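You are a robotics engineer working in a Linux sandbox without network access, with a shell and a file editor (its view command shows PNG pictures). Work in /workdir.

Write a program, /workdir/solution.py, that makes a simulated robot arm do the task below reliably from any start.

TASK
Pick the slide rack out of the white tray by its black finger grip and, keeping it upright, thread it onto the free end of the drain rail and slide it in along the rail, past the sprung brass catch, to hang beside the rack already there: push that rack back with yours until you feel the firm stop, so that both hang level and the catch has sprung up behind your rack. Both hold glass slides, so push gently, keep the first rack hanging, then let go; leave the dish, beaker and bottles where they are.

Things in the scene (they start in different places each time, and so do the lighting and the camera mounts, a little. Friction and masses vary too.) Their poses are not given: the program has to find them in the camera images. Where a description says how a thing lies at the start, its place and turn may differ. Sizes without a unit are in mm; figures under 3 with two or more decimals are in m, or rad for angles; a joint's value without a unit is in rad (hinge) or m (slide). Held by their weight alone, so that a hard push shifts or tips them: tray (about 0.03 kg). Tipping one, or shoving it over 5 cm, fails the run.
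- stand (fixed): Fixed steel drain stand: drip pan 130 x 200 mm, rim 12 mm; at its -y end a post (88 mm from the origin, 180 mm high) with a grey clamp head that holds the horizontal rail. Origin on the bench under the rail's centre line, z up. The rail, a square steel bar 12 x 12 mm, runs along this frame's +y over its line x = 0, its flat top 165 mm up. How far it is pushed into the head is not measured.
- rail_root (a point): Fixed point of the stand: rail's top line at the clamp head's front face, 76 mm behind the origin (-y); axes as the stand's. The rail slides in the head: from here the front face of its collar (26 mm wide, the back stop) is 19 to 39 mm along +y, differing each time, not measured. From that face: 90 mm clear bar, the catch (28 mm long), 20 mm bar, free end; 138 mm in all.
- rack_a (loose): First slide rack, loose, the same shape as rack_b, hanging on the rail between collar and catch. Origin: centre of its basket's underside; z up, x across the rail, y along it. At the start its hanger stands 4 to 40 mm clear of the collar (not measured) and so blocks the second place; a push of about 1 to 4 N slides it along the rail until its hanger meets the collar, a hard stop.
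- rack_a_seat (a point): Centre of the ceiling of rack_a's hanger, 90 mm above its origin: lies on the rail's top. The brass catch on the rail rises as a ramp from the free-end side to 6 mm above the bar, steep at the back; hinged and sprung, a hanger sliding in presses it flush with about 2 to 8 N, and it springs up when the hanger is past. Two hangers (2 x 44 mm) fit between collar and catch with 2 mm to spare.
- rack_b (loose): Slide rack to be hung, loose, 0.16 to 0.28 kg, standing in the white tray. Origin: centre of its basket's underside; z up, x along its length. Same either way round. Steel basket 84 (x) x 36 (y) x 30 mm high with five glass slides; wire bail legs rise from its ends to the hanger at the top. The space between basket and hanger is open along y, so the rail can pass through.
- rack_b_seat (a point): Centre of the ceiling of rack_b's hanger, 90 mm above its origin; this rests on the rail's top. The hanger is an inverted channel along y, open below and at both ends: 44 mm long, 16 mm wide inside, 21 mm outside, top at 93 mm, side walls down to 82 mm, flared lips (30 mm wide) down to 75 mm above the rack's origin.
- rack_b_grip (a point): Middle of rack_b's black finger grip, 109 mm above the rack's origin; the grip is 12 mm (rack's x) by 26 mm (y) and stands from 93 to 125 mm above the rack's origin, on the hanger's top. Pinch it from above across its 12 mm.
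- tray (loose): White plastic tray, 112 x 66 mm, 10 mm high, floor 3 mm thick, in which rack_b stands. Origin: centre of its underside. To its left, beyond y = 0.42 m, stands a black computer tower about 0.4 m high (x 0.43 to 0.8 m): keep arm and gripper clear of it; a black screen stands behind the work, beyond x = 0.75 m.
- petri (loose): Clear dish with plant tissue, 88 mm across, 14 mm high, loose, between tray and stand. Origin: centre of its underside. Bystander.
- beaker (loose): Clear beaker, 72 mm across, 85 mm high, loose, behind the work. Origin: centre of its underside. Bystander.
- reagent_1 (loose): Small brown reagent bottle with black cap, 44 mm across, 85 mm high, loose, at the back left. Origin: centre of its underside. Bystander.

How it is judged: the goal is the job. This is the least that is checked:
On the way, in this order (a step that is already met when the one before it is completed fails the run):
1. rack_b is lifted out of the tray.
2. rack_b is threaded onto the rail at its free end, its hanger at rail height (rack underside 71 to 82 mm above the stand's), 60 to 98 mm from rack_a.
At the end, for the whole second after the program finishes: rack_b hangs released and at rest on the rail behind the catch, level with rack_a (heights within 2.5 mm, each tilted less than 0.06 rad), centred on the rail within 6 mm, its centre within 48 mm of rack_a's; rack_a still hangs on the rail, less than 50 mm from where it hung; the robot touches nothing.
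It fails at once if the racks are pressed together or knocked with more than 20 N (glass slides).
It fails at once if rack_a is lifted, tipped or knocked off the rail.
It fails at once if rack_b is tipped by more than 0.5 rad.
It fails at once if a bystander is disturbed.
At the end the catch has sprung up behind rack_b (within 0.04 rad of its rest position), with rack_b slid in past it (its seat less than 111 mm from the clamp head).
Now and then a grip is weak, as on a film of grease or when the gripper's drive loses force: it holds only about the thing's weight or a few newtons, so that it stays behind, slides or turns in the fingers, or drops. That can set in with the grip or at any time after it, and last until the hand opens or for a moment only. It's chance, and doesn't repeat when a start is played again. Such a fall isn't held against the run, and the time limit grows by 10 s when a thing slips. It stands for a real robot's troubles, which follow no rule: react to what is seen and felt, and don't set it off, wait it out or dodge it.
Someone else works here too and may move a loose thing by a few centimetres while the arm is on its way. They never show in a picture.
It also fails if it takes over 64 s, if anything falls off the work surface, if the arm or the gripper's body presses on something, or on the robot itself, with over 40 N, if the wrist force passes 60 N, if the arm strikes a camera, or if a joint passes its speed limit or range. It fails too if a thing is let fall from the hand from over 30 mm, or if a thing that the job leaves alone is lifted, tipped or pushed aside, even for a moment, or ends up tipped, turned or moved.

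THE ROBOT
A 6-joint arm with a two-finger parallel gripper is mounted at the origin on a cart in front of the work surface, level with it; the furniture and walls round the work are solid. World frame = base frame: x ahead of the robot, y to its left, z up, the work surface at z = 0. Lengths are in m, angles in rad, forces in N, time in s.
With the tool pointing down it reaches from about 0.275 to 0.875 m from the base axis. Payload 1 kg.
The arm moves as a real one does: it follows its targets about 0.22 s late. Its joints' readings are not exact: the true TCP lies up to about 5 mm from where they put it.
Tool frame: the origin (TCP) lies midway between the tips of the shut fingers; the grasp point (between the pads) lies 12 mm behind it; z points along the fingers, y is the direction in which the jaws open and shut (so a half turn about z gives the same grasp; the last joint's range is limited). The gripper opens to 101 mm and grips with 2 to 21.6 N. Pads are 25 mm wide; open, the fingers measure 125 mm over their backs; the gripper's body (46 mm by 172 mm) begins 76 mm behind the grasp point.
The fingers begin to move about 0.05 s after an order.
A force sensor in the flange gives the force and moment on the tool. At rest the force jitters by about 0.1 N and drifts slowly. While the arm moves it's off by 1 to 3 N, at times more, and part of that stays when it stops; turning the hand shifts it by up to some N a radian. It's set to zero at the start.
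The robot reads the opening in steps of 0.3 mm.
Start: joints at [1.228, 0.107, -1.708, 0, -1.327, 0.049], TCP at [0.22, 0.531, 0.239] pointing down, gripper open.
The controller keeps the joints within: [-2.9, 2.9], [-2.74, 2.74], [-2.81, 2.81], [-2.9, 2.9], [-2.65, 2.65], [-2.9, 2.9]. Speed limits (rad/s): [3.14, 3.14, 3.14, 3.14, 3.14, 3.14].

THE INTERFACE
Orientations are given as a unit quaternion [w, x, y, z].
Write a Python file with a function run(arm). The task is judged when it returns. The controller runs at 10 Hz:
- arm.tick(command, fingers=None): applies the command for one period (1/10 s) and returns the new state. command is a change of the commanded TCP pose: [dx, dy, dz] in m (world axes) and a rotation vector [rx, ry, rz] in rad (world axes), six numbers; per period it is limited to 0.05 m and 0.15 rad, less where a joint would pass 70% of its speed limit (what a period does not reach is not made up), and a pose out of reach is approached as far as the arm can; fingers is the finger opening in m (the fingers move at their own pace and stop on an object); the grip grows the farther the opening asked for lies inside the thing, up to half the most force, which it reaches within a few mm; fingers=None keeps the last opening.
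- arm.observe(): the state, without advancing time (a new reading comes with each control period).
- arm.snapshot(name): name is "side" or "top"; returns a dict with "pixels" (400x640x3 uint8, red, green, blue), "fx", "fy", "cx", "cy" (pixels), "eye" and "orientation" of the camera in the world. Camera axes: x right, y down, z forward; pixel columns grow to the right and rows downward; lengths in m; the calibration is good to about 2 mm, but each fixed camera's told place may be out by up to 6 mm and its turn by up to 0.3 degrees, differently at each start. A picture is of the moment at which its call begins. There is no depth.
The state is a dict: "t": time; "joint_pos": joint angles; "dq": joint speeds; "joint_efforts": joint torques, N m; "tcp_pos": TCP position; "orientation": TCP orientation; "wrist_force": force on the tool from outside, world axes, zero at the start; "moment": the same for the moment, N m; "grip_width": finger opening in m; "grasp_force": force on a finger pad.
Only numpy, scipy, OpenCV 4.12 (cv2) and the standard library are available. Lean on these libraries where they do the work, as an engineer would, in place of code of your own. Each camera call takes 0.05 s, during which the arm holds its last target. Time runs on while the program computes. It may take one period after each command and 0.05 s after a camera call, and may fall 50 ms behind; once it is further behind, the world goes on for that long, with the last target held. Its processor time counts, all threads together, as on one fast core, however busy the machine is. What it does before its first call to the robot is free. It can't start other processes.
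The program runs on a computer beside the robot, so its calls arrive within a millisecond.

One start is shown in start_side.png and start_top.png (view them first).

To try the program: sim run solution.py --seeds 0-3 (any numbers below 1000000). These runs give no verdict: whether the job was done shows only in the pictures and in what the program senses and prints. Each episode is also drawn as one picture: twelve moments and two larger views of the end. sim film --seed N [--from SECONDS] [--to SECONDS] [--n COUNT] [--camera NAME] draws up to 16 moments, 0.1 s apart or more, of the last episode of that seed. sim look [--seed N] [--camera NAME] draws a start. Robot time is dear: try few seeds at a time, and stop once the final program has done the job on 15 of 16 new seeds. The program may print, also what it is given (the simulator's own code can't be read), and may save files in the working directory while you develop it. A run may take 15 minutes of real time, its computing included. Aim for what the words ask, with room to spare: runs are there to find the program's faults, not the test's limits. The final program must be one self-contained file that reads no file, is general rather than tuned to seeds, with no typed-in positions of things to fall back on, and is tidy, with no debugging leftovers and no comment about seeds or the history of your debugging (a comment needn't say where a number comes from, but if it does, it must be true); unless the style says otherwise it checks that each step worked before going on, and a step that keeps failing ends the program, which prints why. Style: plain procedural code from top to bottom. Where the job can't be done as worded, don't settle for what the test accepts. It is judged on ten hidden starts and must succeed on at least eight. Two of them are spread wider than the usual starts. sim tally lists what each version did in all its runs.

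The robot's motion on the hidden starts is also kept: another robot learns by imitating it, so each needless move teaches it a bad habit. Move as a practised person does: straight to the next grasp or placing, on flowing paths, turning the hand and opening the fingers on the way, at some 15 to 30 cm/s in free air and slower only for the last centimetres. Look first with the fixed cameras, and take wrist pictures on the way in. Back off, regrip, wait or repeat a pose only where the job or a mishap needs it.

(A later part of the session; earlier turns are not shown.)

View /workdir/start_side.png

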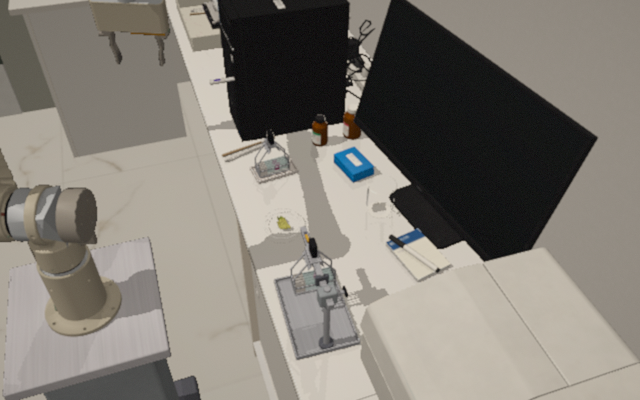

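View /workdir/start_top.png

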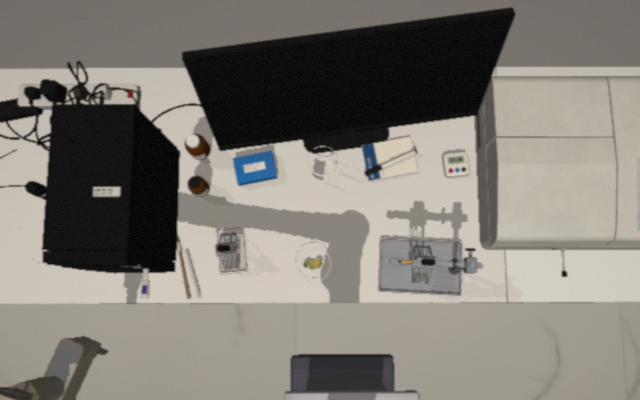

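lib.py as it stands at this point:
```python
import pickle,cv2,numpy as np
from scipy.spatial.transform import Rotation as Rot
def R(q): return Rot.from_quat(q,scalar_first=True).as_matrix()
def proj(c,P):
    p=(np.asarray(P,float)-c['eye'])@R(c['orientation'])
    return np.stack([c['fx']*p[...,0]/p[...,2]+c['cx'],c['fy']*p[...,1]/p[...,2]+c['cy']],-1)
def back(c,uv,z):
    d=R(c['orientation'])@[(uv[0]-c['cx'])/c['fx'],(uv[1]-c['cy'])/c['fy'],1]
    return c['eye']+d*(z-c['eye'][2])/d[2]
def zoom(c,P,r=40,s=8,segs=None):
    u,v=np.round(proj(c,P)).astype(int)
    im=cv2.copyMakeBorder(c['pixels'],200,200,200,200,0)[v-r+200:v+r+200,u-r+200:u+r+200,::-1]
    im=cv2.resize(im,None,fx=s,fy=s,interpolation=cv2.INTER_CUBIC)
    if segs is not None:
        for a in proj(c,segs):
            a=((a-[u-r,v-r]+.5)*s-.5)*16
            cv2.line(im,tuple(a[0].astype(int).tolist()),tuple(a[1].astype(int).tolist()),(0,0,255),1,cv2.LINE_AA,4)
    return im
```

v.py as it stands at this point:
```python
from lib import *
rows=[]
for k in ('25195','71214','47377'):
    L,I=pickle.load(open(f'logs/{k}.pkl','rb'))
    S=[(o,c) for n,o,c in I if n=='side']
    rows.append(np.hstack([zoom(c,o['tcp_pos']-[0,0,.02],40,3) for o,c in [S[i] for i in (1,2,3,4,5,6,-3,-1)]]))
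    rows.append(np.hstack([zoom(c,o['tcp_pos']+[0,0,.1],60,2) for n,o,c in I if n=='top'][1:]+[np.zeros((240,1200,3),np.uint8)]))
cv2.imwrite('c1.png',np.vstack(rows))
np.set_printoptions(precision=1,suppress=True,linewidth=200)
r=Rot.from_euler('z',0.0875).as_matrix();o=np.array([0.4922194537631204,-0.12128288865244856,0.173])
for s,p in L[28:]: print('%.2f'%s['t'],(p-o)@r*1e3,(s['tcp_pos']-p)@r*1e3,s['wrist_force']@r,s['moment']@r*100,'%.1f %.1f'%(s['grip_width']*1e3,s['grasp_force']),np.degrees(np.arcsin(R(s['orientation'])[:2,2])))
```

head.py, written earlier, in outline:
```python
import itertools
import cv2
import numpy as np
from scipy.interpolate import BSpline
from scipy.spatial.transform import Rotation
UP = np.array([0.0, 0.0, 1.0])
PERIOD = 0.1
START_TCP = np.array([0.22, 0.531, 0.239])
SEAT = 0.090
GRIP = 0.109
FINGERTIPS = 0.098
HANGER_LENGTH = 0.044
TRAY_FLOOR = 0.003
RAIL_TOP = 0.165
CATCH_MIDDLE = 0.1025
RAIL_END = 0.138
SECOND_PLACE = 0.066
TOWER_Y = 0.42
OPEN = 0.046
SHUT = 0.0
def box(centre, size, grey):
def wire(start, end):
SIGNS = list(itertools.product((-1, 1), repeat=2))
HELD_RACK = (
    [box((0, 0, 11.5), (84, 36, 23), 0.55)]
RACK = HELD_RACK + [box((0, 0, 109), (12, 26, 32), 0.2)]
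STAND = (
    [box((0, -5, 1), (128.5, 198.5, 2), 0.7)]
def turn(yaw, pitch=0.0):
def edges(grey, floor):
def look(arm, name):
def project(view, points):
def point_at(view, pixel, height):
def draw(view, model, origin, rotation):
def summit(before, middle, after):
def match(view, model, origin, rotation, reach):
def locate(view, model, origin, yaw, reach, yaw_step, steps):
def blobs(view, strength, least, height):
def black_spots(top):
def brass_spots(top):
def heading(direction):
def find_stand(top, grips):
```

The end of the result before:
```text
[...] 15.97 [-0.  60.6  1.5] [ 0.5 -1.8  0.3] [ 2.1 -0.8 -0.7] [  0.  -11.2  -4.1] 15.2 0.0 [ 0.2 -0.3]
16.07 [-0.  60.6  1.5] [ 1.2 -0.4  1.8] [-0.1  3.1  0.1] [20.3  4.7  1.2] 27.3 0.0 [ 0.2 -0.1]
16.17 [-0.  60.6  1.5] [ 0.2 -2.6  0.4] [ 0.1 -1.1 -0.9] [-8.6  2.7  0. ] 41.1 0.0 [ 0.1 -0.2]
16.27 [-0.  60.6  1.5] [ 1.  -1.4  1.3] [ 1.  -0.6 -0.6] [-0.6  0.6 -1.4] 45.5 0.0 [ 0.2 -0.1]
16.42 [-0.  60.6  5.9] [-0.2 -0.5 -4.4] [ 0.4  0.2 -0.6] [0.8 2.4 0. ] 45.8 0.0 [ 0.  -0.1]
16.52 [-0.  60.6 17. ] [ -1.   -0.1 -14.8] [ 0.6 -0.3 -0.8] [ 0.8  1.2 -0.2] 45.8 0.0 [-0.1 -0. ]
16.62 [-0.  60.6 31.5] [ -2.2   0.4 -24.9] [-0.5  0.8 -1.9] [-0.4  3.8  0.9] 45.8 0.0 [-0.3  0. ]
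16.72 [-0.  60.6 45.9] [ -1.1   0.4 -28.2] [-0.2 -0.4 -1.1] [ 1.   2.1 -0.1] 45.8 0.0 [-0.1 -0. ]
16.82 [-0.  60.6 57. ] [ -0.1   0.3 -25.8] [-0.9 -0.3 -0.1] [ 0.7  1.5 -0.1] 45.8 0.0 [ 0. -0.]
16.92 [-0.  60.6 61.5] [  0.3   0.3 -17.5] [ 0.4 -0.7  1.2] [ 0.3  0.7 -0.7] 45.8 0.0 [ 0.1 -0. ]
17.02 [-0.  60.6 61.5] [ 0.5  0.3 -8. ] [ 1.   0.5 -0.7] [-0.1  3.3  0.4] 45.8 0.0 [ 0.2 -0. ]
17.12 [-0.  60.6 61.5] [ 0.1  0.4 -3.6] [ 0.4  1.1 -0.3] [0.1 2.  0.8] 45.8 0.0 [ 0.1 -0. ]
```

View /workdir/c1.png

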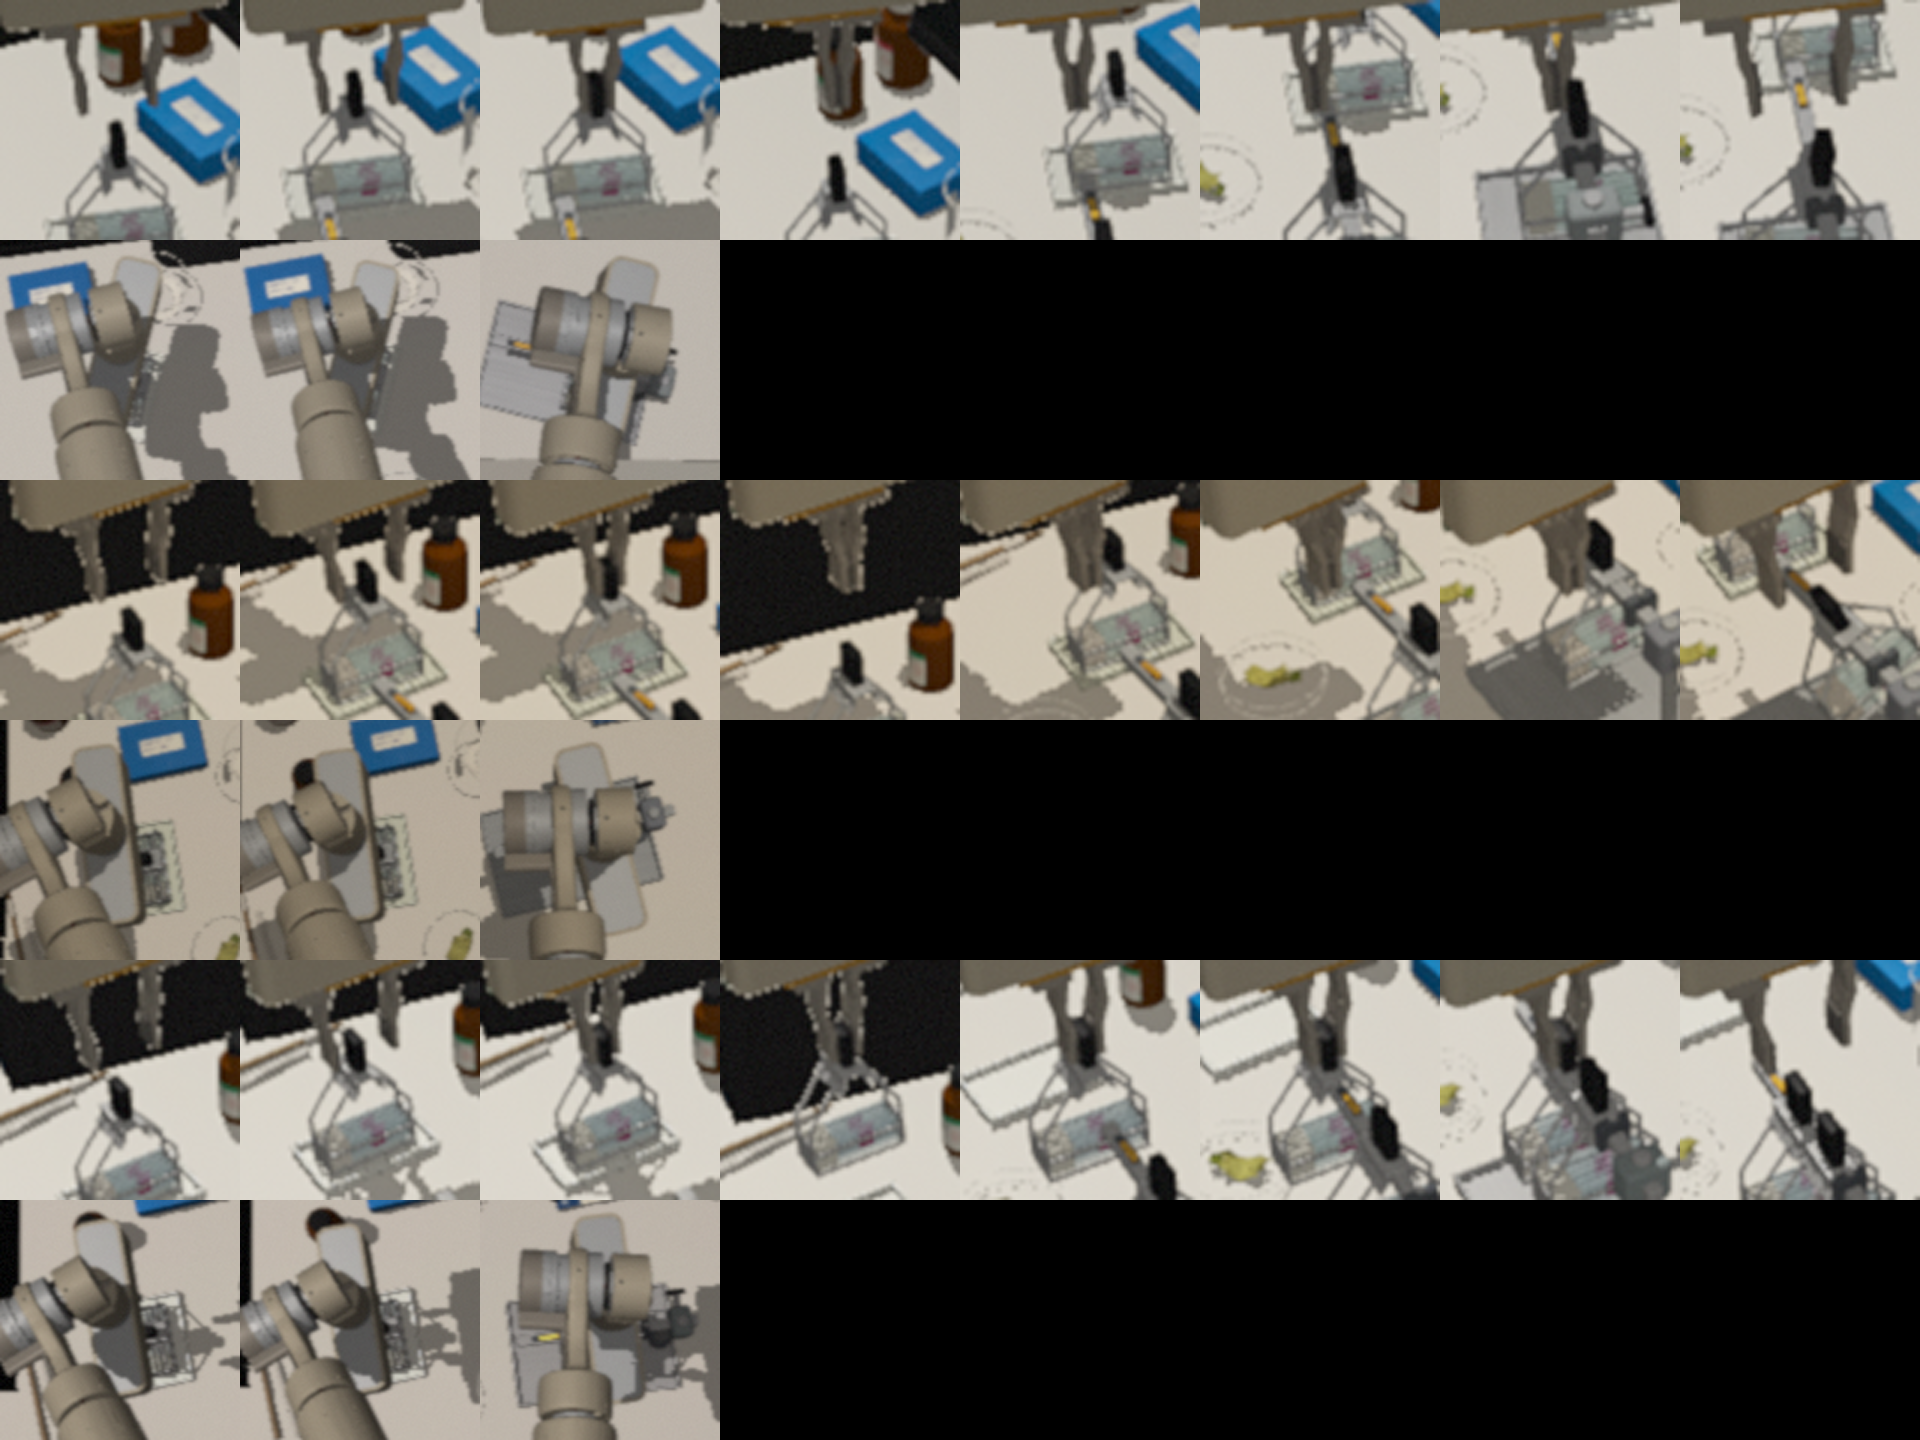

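```bash
cd /workdir; cat > v.py <<'E'
from lib import *
np.set_printoptions(precision=1,suppress=True,linewidth=200)
rows=[]
for k in ('25195','71214','47377'):
    L,I=pickle.load(open(f'logs/{k}.pkl','rb'))
    for s,p in L[35:50]: print('%.2f'%s['t'],p*1e3,(s['tcp_pos']-p)*1e3,s['wrist_force'],s['moment']*100,'%.1f %.1f'%(s['grip_width']*1e3,s['grasp_force']))
    print()
    S=[(o,c) for n,o,c in I if n=='side']
    rows.append(np.hstack([zoom(c,o['tcp_pos']+[0,0,.01],30,8,np.array([[o['tcp_pos'],o['tcp_pos']+[0,0,.088]]])) for o,c in [S[i] for i in (1,2,3,5)]]))
cv2.imwrite('c1.png',np.vstack(rows))
E
python3 v.py
```

View /workdir/c1.png

```text
4.03 [575.  135.6 101. ] [-0.1  0.5  0.9] [-1.9  1.1  0.1] [ 3.6  6.4 -0.1] 45.8 0.0
4.23 [575.  135.6 101. ] [-0.2  0.5  0.1] [-1.1  0.8 -0.2] [2.9 5.5 0. ] 42.8 0.0
4.33 [575.  135.6 101. ] [-0.2  0.5 -0.1] [-1.3  0.8 -0.4] [2.7 5.5 0.3] 30.7 0.0
4.43 [575.  135.6 101. ] [-0.3  0.4 -0.3] [-1.4  1.  -0.5] [ 2.8  4.6 -0.3] 16.5 0.0
4.53 [575.  135.6 101. ] [-0.6  0.5 -0.3] [-1.4  0.7 -0.2] [ 2.7 15.3  0.8] 11.8 10.8
4.63 [575.  135.6 101. ] [-0.6  0.5 -0.3] [-1.3  0.6  0.6] [ 3.8 17.   0.3] 11.8 10.8
4.73 [575.  135.6 101. ] [-0.6  0.5 -0.3] [-1.3  0.3  0.7] [ 3.7 17.1  0.3] 12.1 7.2
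4.88 [575.  135.6 104.9] [-0.6  0.5 -4.2] [-1.5  0.6  0.6] [ 4.6 16.6  1.3] 12.1 7.1
4.98 [575.  135.6 115.1] [ -0.9   0.4 -14.3] [-0.5  0.5 -1. ] [ 4.3 -2.2 -0.1] 12.1 7.1
5.08 [575.  135.6 129.5] [ -2.8  -0.4 -25.4] [-1.   0.1 -2.3] [-2.7 -6.9  0.2] 12.1 7.1
5.18 [575.  135.6 146. ] [ -2.6   0.  -31.3] [-2.4 -0.9 -1.9] [ 0.9 15.8  1.1] 11.8 7.1
5.28 [575.  135.6 162.5] [ -1.2   0.3 -33.5] [-0.6 -0.2 -1.9] [-0.3  3.4  0.8] 6.1 0.0
5.38 [575.  135.6 176.9] [  0.5   0.7 -30.7] [-1.   1.1 -0.2] [3.2 4.2 0. ] 0.7 0.0
5.48 [575.  135.6 187.1] [  0.7   0.7 -25.6] [-1.2 -0.1 -0.9] [0.3 2.8 0.1] 0.3 0.0
5.58 [575.  135.6 191. ] [  0.4   0.8 -16.8] [-1.8  0.3 -0.3] [1.1 6.7 0.9] 0.3 0.0

4.03 [539.1 253.3 101. ] [-0.2  0.5  0.9] [0.2 1.8 0.2] [ 1.9  1.1 -0.5] 45.8 0.0
4.22 [539.1 253.3 101. ] [-0.2  0.5  0.1] [ 1.   2.  -0.5] [ 0.7  1.9 -0.4] 42.8 0.0
4.33 [539.1 253.3 101. ] [-0.2  0.5 -0.1] [ 0.7  2.1 -0.3] [ 0.9  1.1 -1.1] 30.7 0.0
4.42 [539.1 253.3 101. ] [-0.3  0.5 -0.3] [ 0.7  1.8 -0.3] [0.9 1.5 0. ] 16.5 0.0
4.53 [539.1 253.3 101. ] [-0.4  0.5 -0.2] [ 1.1  2.  -0.4] [ 0.1  8.2 -1.2] 11.8 10.8
4.62 [539.1 253.3 101. ] [-0.4  0.5 -0.3] [1.1 1.8 0.1] [ 1.9  8.4 -0.8] 11.8 10.8
4.72 [539.1 253.3 101. ] [-0.3  0.4 -0.3] [1.1 2.1 0.1] [ 0.3  5.4 -0.6] 12.1 5.3
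4.88 [539.1 253.3 104.9] [-0.3  0.4 -4.2] [1.3 2.2 0.5] [ 0.9  5.7 -0.9] 12.1 5.1
4.97 [539.1 253.3 115.1] [ -0.8   0.2 -14.2] [ 1.9  1.9 -0.7] [ 4.5 -7.4 -2.1] 12.1 5.1
5.08 [539.1 253.3 129.5] [ -2.9  -0.9 -25.5] [ 0.7  1.8 -1.8] [ 0.4 -6.9 -1.3] 12.1 5.1
5.17 [539.1 253.3 146. ] [ -2.5  -0.6 -31.4] [ 0.3  1.3 -1.2] [-1.1  7.3 -1.1] 11.8 5.1
5.28 [539.1 253.3 162.5] [ -0.8   0.2 -33.2] [ 2.1  1.4 -1.2] [ 0.3 -0.9 -2.2] 5.7 0.0
5.38 [539.1 253.3 176.9] [  0.3   0.8 -30.9] [ 1.   1.6 -1.2] [ 1.9  0.  -2.5] 0.7 0.0
5.47 [539.1 253.3 187.1] [  0.4   0.8 -25.9] [ 1.1  1.8 -0.8] [-1.   0.2 -1.8] 0.3 0.0
5.58 [539.1 253.3 191. ] [  0.4   0.9 -16.8] [1.5 1.6 0.1] [ 1.3  0.8 -1.6] 0.3 0.0

4.02 [496.3 258.7 101. ] [-0.2  0.5  0.8] [ 0.   0.2 -0.3] [0.5 0.5 0.1] 45.8 0.0
4.22 [496.3 258.7 101. ] [-0.2  0.5  0.1] [0.5 0.4 0.5] [ 0.1  0.2 -0.4] 42.8 0.0
4.32 [496.3 258.7 101. ] [-0.2  0.5 -0.1] [0.4 0.4 0.8] [0.1 0.7 0.1] 30.7 0.0
4.42 [496.3 258.7 101. ] [-1.1  0.2 -0.4] [0.1 0.  1.2] [-6.1 15.2  0.9] 16.5 0.2
4.52 [496.3 258.7 101. ] [-0.6  0.3 -0.5] [0.8 0.7 1.1] [ 0.3 19.3  0.9] 11.8 10.8
4.62 [496.3 258.7 101. ] [-0.6  0.3 -0.5] [1.  0.8 1.4] [-1.3 20.2  1.5] 11.8 10.8
4.72 [496.3 258.7 101. ] [-0.6  0.3 -0.5] [1.  0.4 1.3] [-3.7 19.1  0.7] 11.8 10.8
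4.87 [496.3 258.7 104.9] [-0.6  0.3 -4.4] [0.9 0.6 1.1] [-2.  21.6  0.8] 11.8 10.8
4.97 [496.3 258.7 115.1] [ -0.9   0.2 -14.5] [ 1.4  0.8 -1. ] [ 7.1 -1.6 -0.4] 11.8 10.8
5.07 [496.3 258.7 129.5] [ -4.1  -1.6 -26.8] [-0.6 -0.3 -4.1] [-5.   8.7  0.2] 11.8 10.8
5.17 [496.3 258.7 146. ] [ -2.8  -0.9 -32.8] [-0.1  0.2 -4.2] [1.2 1.7 0.8] 11.8 10.8
5.27 [496.3 258.7 162.5] [ -0.4   0.4 -33. ] [ 0.8  0.4 -2.7] [ 1.9 -0.7  0.5] 11.8 10.8
5.37 [496.3 258.7 176.9] [ -0.1   0.6 -31.6] [-0.3  1.6 -3.2] [0.3 2.2 1.8] 11.8 10.8
5.47 [496.3 258.7 187.1] [  0.    0.7 -26.6] [-0.1 -0.4 -2.8] [ 0.5  3.2 -0.8] 11.8 10.8
5.57 [496.3 258.7 191. ] [  0.4   0.9 -16.9] [-0.2  1.1 -1.9] [-0.2  1.7  1.3] 11.8 10.8
```

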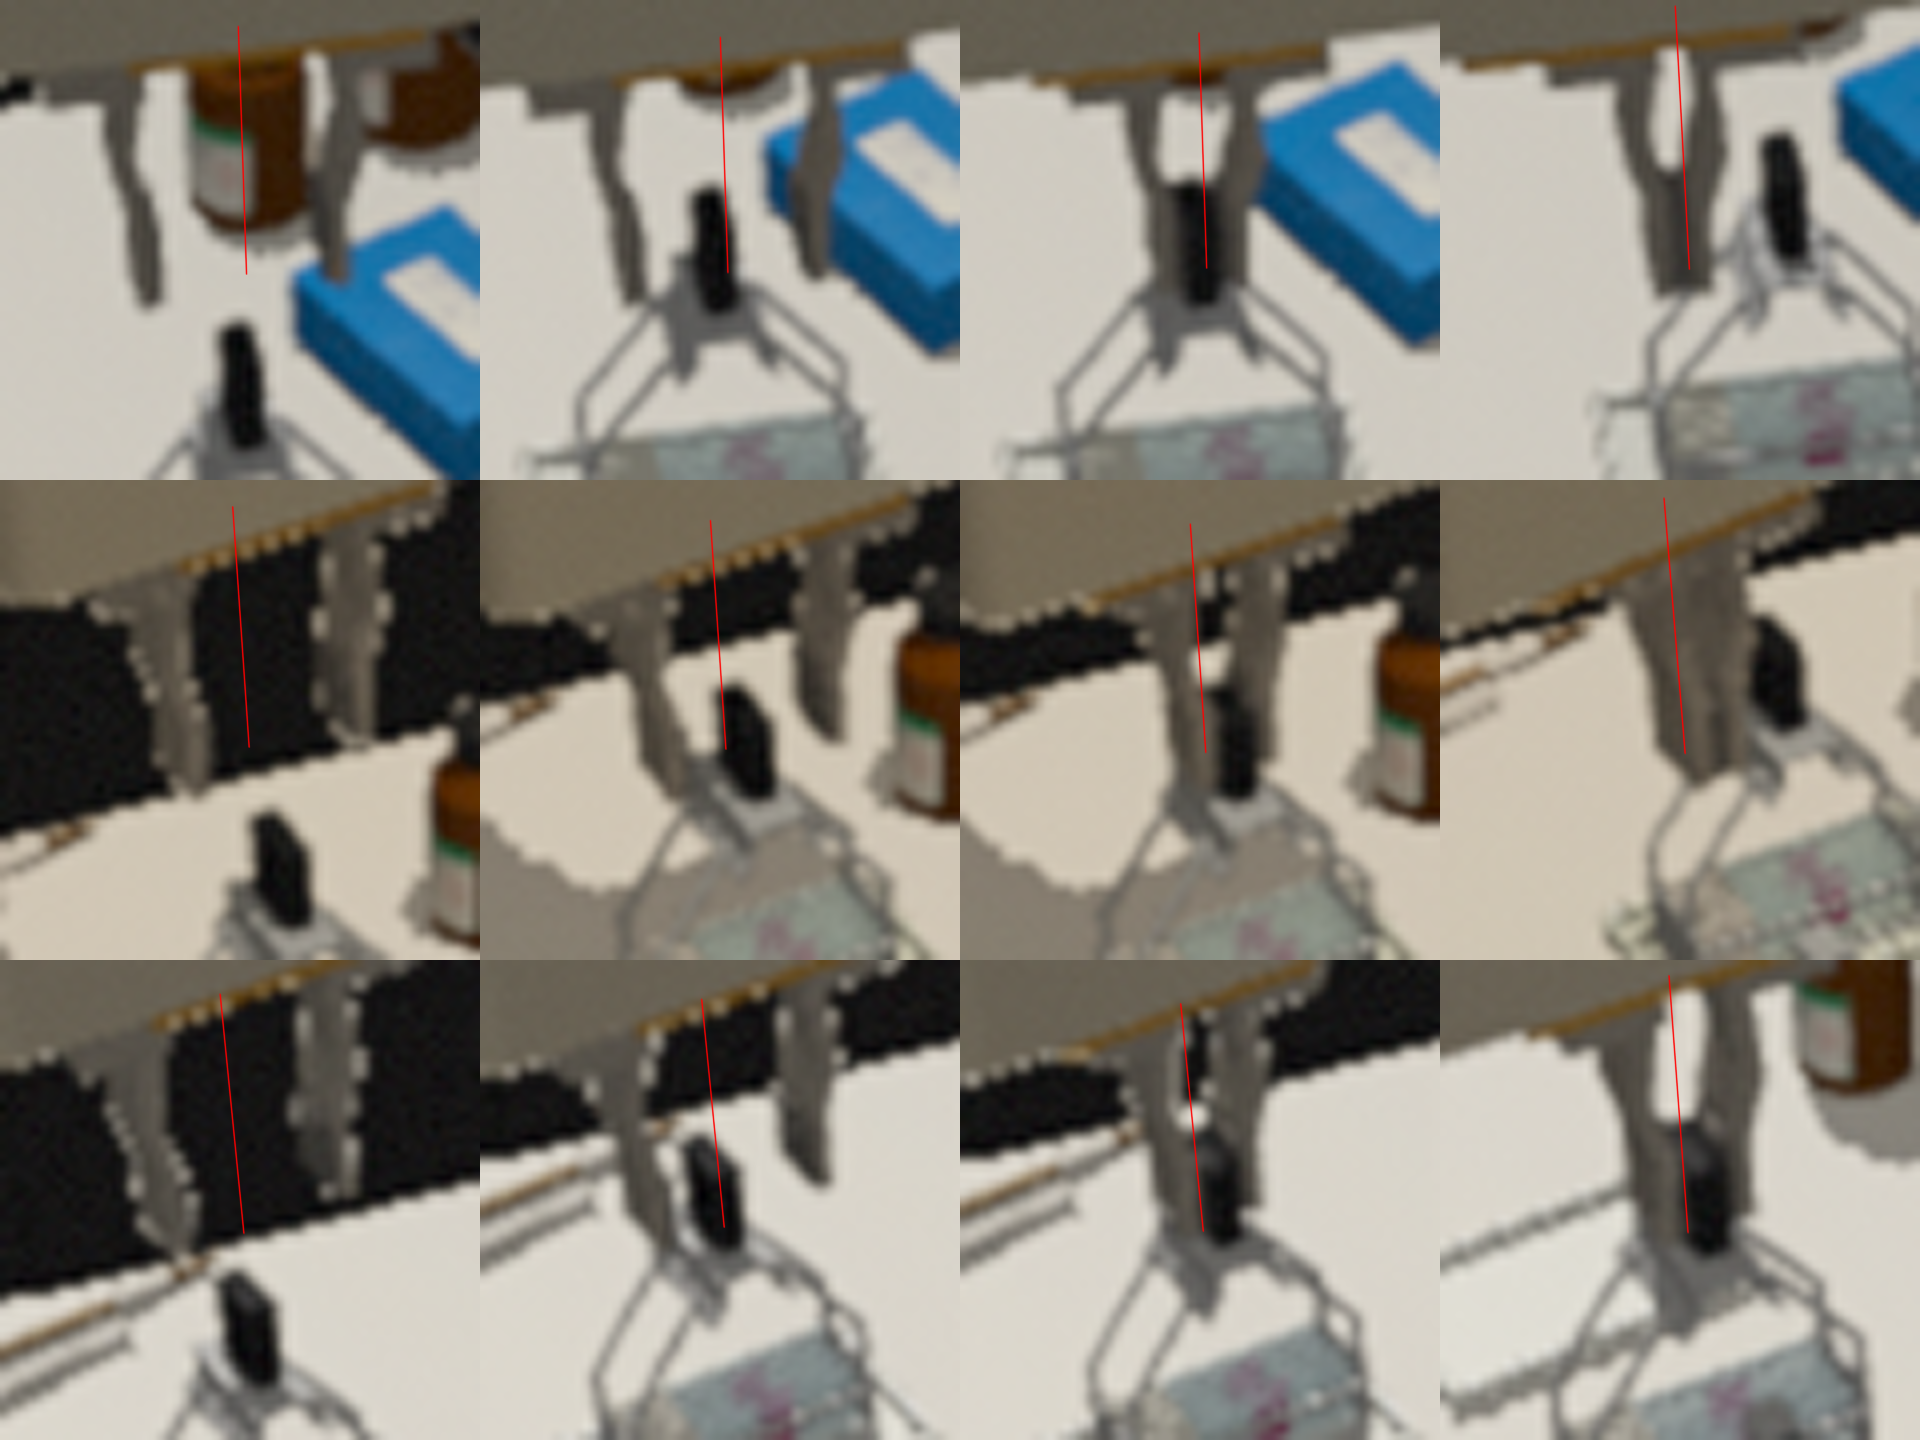

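```bash
cd /workdir; cat > t3.py <<'E'
from head import *
import pickle,lib
np.set_printoptions(precision=1,suppress=True,linewidth=200)
class A:
    def __init__(s,d): s.d=d
    def snapshot(s,n): return s.d
L,I=pickle.load(open('logs/47377.pkl','rb'))
r=turn(.0875);o=np.array([0.4922194537631204,-0.12128288865244856,0.173])
S=[(s,look(A(c),'')) for n,s,c in I if n=='side']
off=np.array([.0007-.0054,-.0051-.0002,.008])
V=[]
for s,v in S[3:]:
    seat=s['tcp_pos']-off;out=''
    for M in(HELD_RACK,HELD_RACK[1:],RACK):
        res=[]
        for p in(-.12,-.06,0,.06,.12):
            q=turn(.0875,p);res.append(match(v,M,seat-q.apply(SEAT*UP),q,6))
        out+=' | '+' '.join('%.2f'%x[0] for x in res)+str(r.inv().apply(point_at(v,project(v,seat)+res[2][1],seat[2])-seat)[:2]*1e3)
    print('%.1f'%s['t'],r.inv().apply(s['tcp_pos']-o)*1e3,out)
    V.append(lib.zoom(v,seat-[0,0,.02],36,5))
V=V[4:]
cv2.imwrite('c1.png',np.vstack([np.hstack(V[i:i+5]) for i in (0,5,len(V)-5)]))
E
python3 t3.py
```

View /workdir/c1.png

```text
4.7 [ 36.6 378.5 -72.5]  | 0.52 0.57 0.58 0.53 0.45[0.5 0. ] | 0.45 0.47 0.47 0.46 0.42[0.6 0.4] | 0.50 0.56 0.58 0.55 0.49[ 0.5 -0.2]
5.8 [ 37.1 378.7  14.2]  | 0.21 0.21 0.23 0.27 0.29[ 1.9 -1.8] | 0.21 0.17 0.15 0.11 0.09[ -7.  -14.9] | 0.22 0.23 0.26 0.28 0.29[ 1.7 -1.5]
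7.5 [  5.3 186.6  17.6]  | 0.46 0.52 0.56 0.51 0.43[ 0.1 -0.3] | 0.42 0.44 0.46 0.44 0.41[-0.3 -0.2] | 0.44 0.51 0.56 0.53 0.47[ 0.1 -0.5]
8.8 [ -0.4 143.    6.1]  | 0.44 0.49 0.49 0.44 0.35[ 0.2 -0.6] | 0.37 0.40 0.43 0.40 0.37[-0.1 -0. ] | 0.43 0.48 0.51 0.47 0.40[ 0.2 -0.7]
10.2 [  0.3 142.4  -0. ]  | 0.42 0.47 0.49 0.44 0.37[ 0.1 -0.9] | 0.37 0.40 0.43 0.42 0.41[-0.2 -0.4] | 0.41 0.47 0.50 0.46 0.40[ 0.2 -1. ]
10.8 [  0.3 142.4  -0. ]  | 0.42 0.47 0.49 0.44 0.38[ 0.1 -0.9] | 0.37 0.40 0.44 0.42 0.42[-0.2 -0.4] | 0.41 0.47 0.50 0.47 0.41[ 0.2 -1. ]
11.1 [ -1.2 137.3   0. ]  | 0.41 0.48 0.50 0.46 0.39[-0.1 -0.5] | 0.40 0.44 0.45 0.44 0.41[-0.3 -0.2] | 0.40 0.47 0.50 0.47 0.42[-0.  -0.6]
11.5 [ -0.1 127.6   1.6]  | 0.40 0.46 0.49 0.46 0.41[-0.1 -0.4] | 0.38 0.40 0.44 0.41 0.39[-0.3 -0.2] | 0.40 0.46 0.51 0.48 0.44[-0.1 -0.5]
11.8 [ -1.  117.9   0.3]  | 0.40 0.46 0.49 0.46 0.41[-0.4 -1.1] | 0.36 0.39 0.42 0.42 0.40[-0.6 -0.7] | 0.38 0.45 0.49 0.47 0.43[-0.4 -1.3]
12.2 [ -0.6 109.3   0.7]  | 0.37 0.44 0.48 0.45 0.41[ 0.1 -0.2] | 0.41 0.43 0.43 0.39 0.37[-0.1 -0.5] | 0.36 0.44 0.48 0.47 0.43[ 0.1 -0.3]
12.5 [ -0.4 100.5   0.9]  | 0.37 0.38 0.36 0.33 0.36[-0.5 -1. ] | 0.43 0.43 0.42 0.38 0.35[-0.3 -0.3] | 0.37 0.39 0.38 0.36 0.39[-0.5 -1. ]
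12.9 [-0.4 92.2  0.9]  | 0.33 0.36 0.38 0.36 0.32[-0.6 -0.8] | 0.39 0.40 0.39 0.39 0.34[-0.8 -1. ] | 0.32 0.36 0.38 0.37 0.34[-0.4 -0.7]
13.2 [-0.4 82.7  0.9]  | 0.34 0.36 0.38 0.36 0.32[-0.3 -0.9] | 0.39 0.40 0.38 0.38 0.34[-0.7 -1. ] | 0.33 0.36 0.39 0.37 0.35[-0.2 -0.8]
13.6 [-0.4 73.6  0.9]  | 0.35 0.38 0.41 0.38 0.35[-0.2 -0.7] | 0.41 0.41 0.40 0.39 0.35[-0.7 -1.3] | 0.34 0.37 0.41 0.39 0.38[ 0.  -0.6]
13.9 [-1.1 68.9 -0. ]  | 0.34 0.36 0.39 0.37 0.36[-0.5 -0.8] | 0.41 0.42 0.41 0.39 0.36[-1.2 -1.3] | 0.33 0.36 0.39 0.38 0.37[-0.4 -0.7]
14.3 [-1.1 68.8  0.1]  | 0.34 0.37 0.40 0.39 0.37[-0.4 -0.6] | 0.42 0.43 0.42 0.40 0.37[-0.7 -1.2] | 0.33 0.36 0.40 0.39 0.38[-0.3 -0.5]
14.6 [-1.1 68.7  0.2]  | 0.34 0.38 0.41 0.40 0.37[-0.4 -0.2] | 0.42 0.44 0.42 0.40 0.37[-0.7 -0.8] | 0.33 0.37 0.40 0.40 0.38[-0.3 -0.1]
15.0 [-1.1 68.6  0.3]  | 0.32 0.37 0.41 0.41 0.38[-0.5  0.1] | 0.40 0.43 0.41 0.41 0.37[-0.8 -0.5] | 0.31 0.36 0.41 0.41 0.39[-0.4  0.1]
15.5 [-1.  67.6  0.8]  | 0.30 0.34 0.39 0.39 0.36[-1.1  1.1] | 0.37 0.39 0.39 0.37 0.34[-1.9 -0.3] | 0.30 0.34 0.38 0.39 0.37[-1.2  1. ]
16.3 [ 1.  59.2  2.8]  | 0.35 0.39 0.42 0.39 0.35[-4.2  6.3] | 0.42 0.43 0.43 0.39 0.35[-4.6  5.9] | 0.35 0.41 0.44 0.41 0.36[-3.8  6.4]
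17.1 [ 0.1 61.  57.9]  | 0.11 0.10 0.06 0.06 0.06[-3.8  1.1] | 0.11 0.10 0.10 0.11 0.13[-6.2 -4. ] | 0.07 0.05 0.03 0.03 0.04[-0.9  2.7]
```

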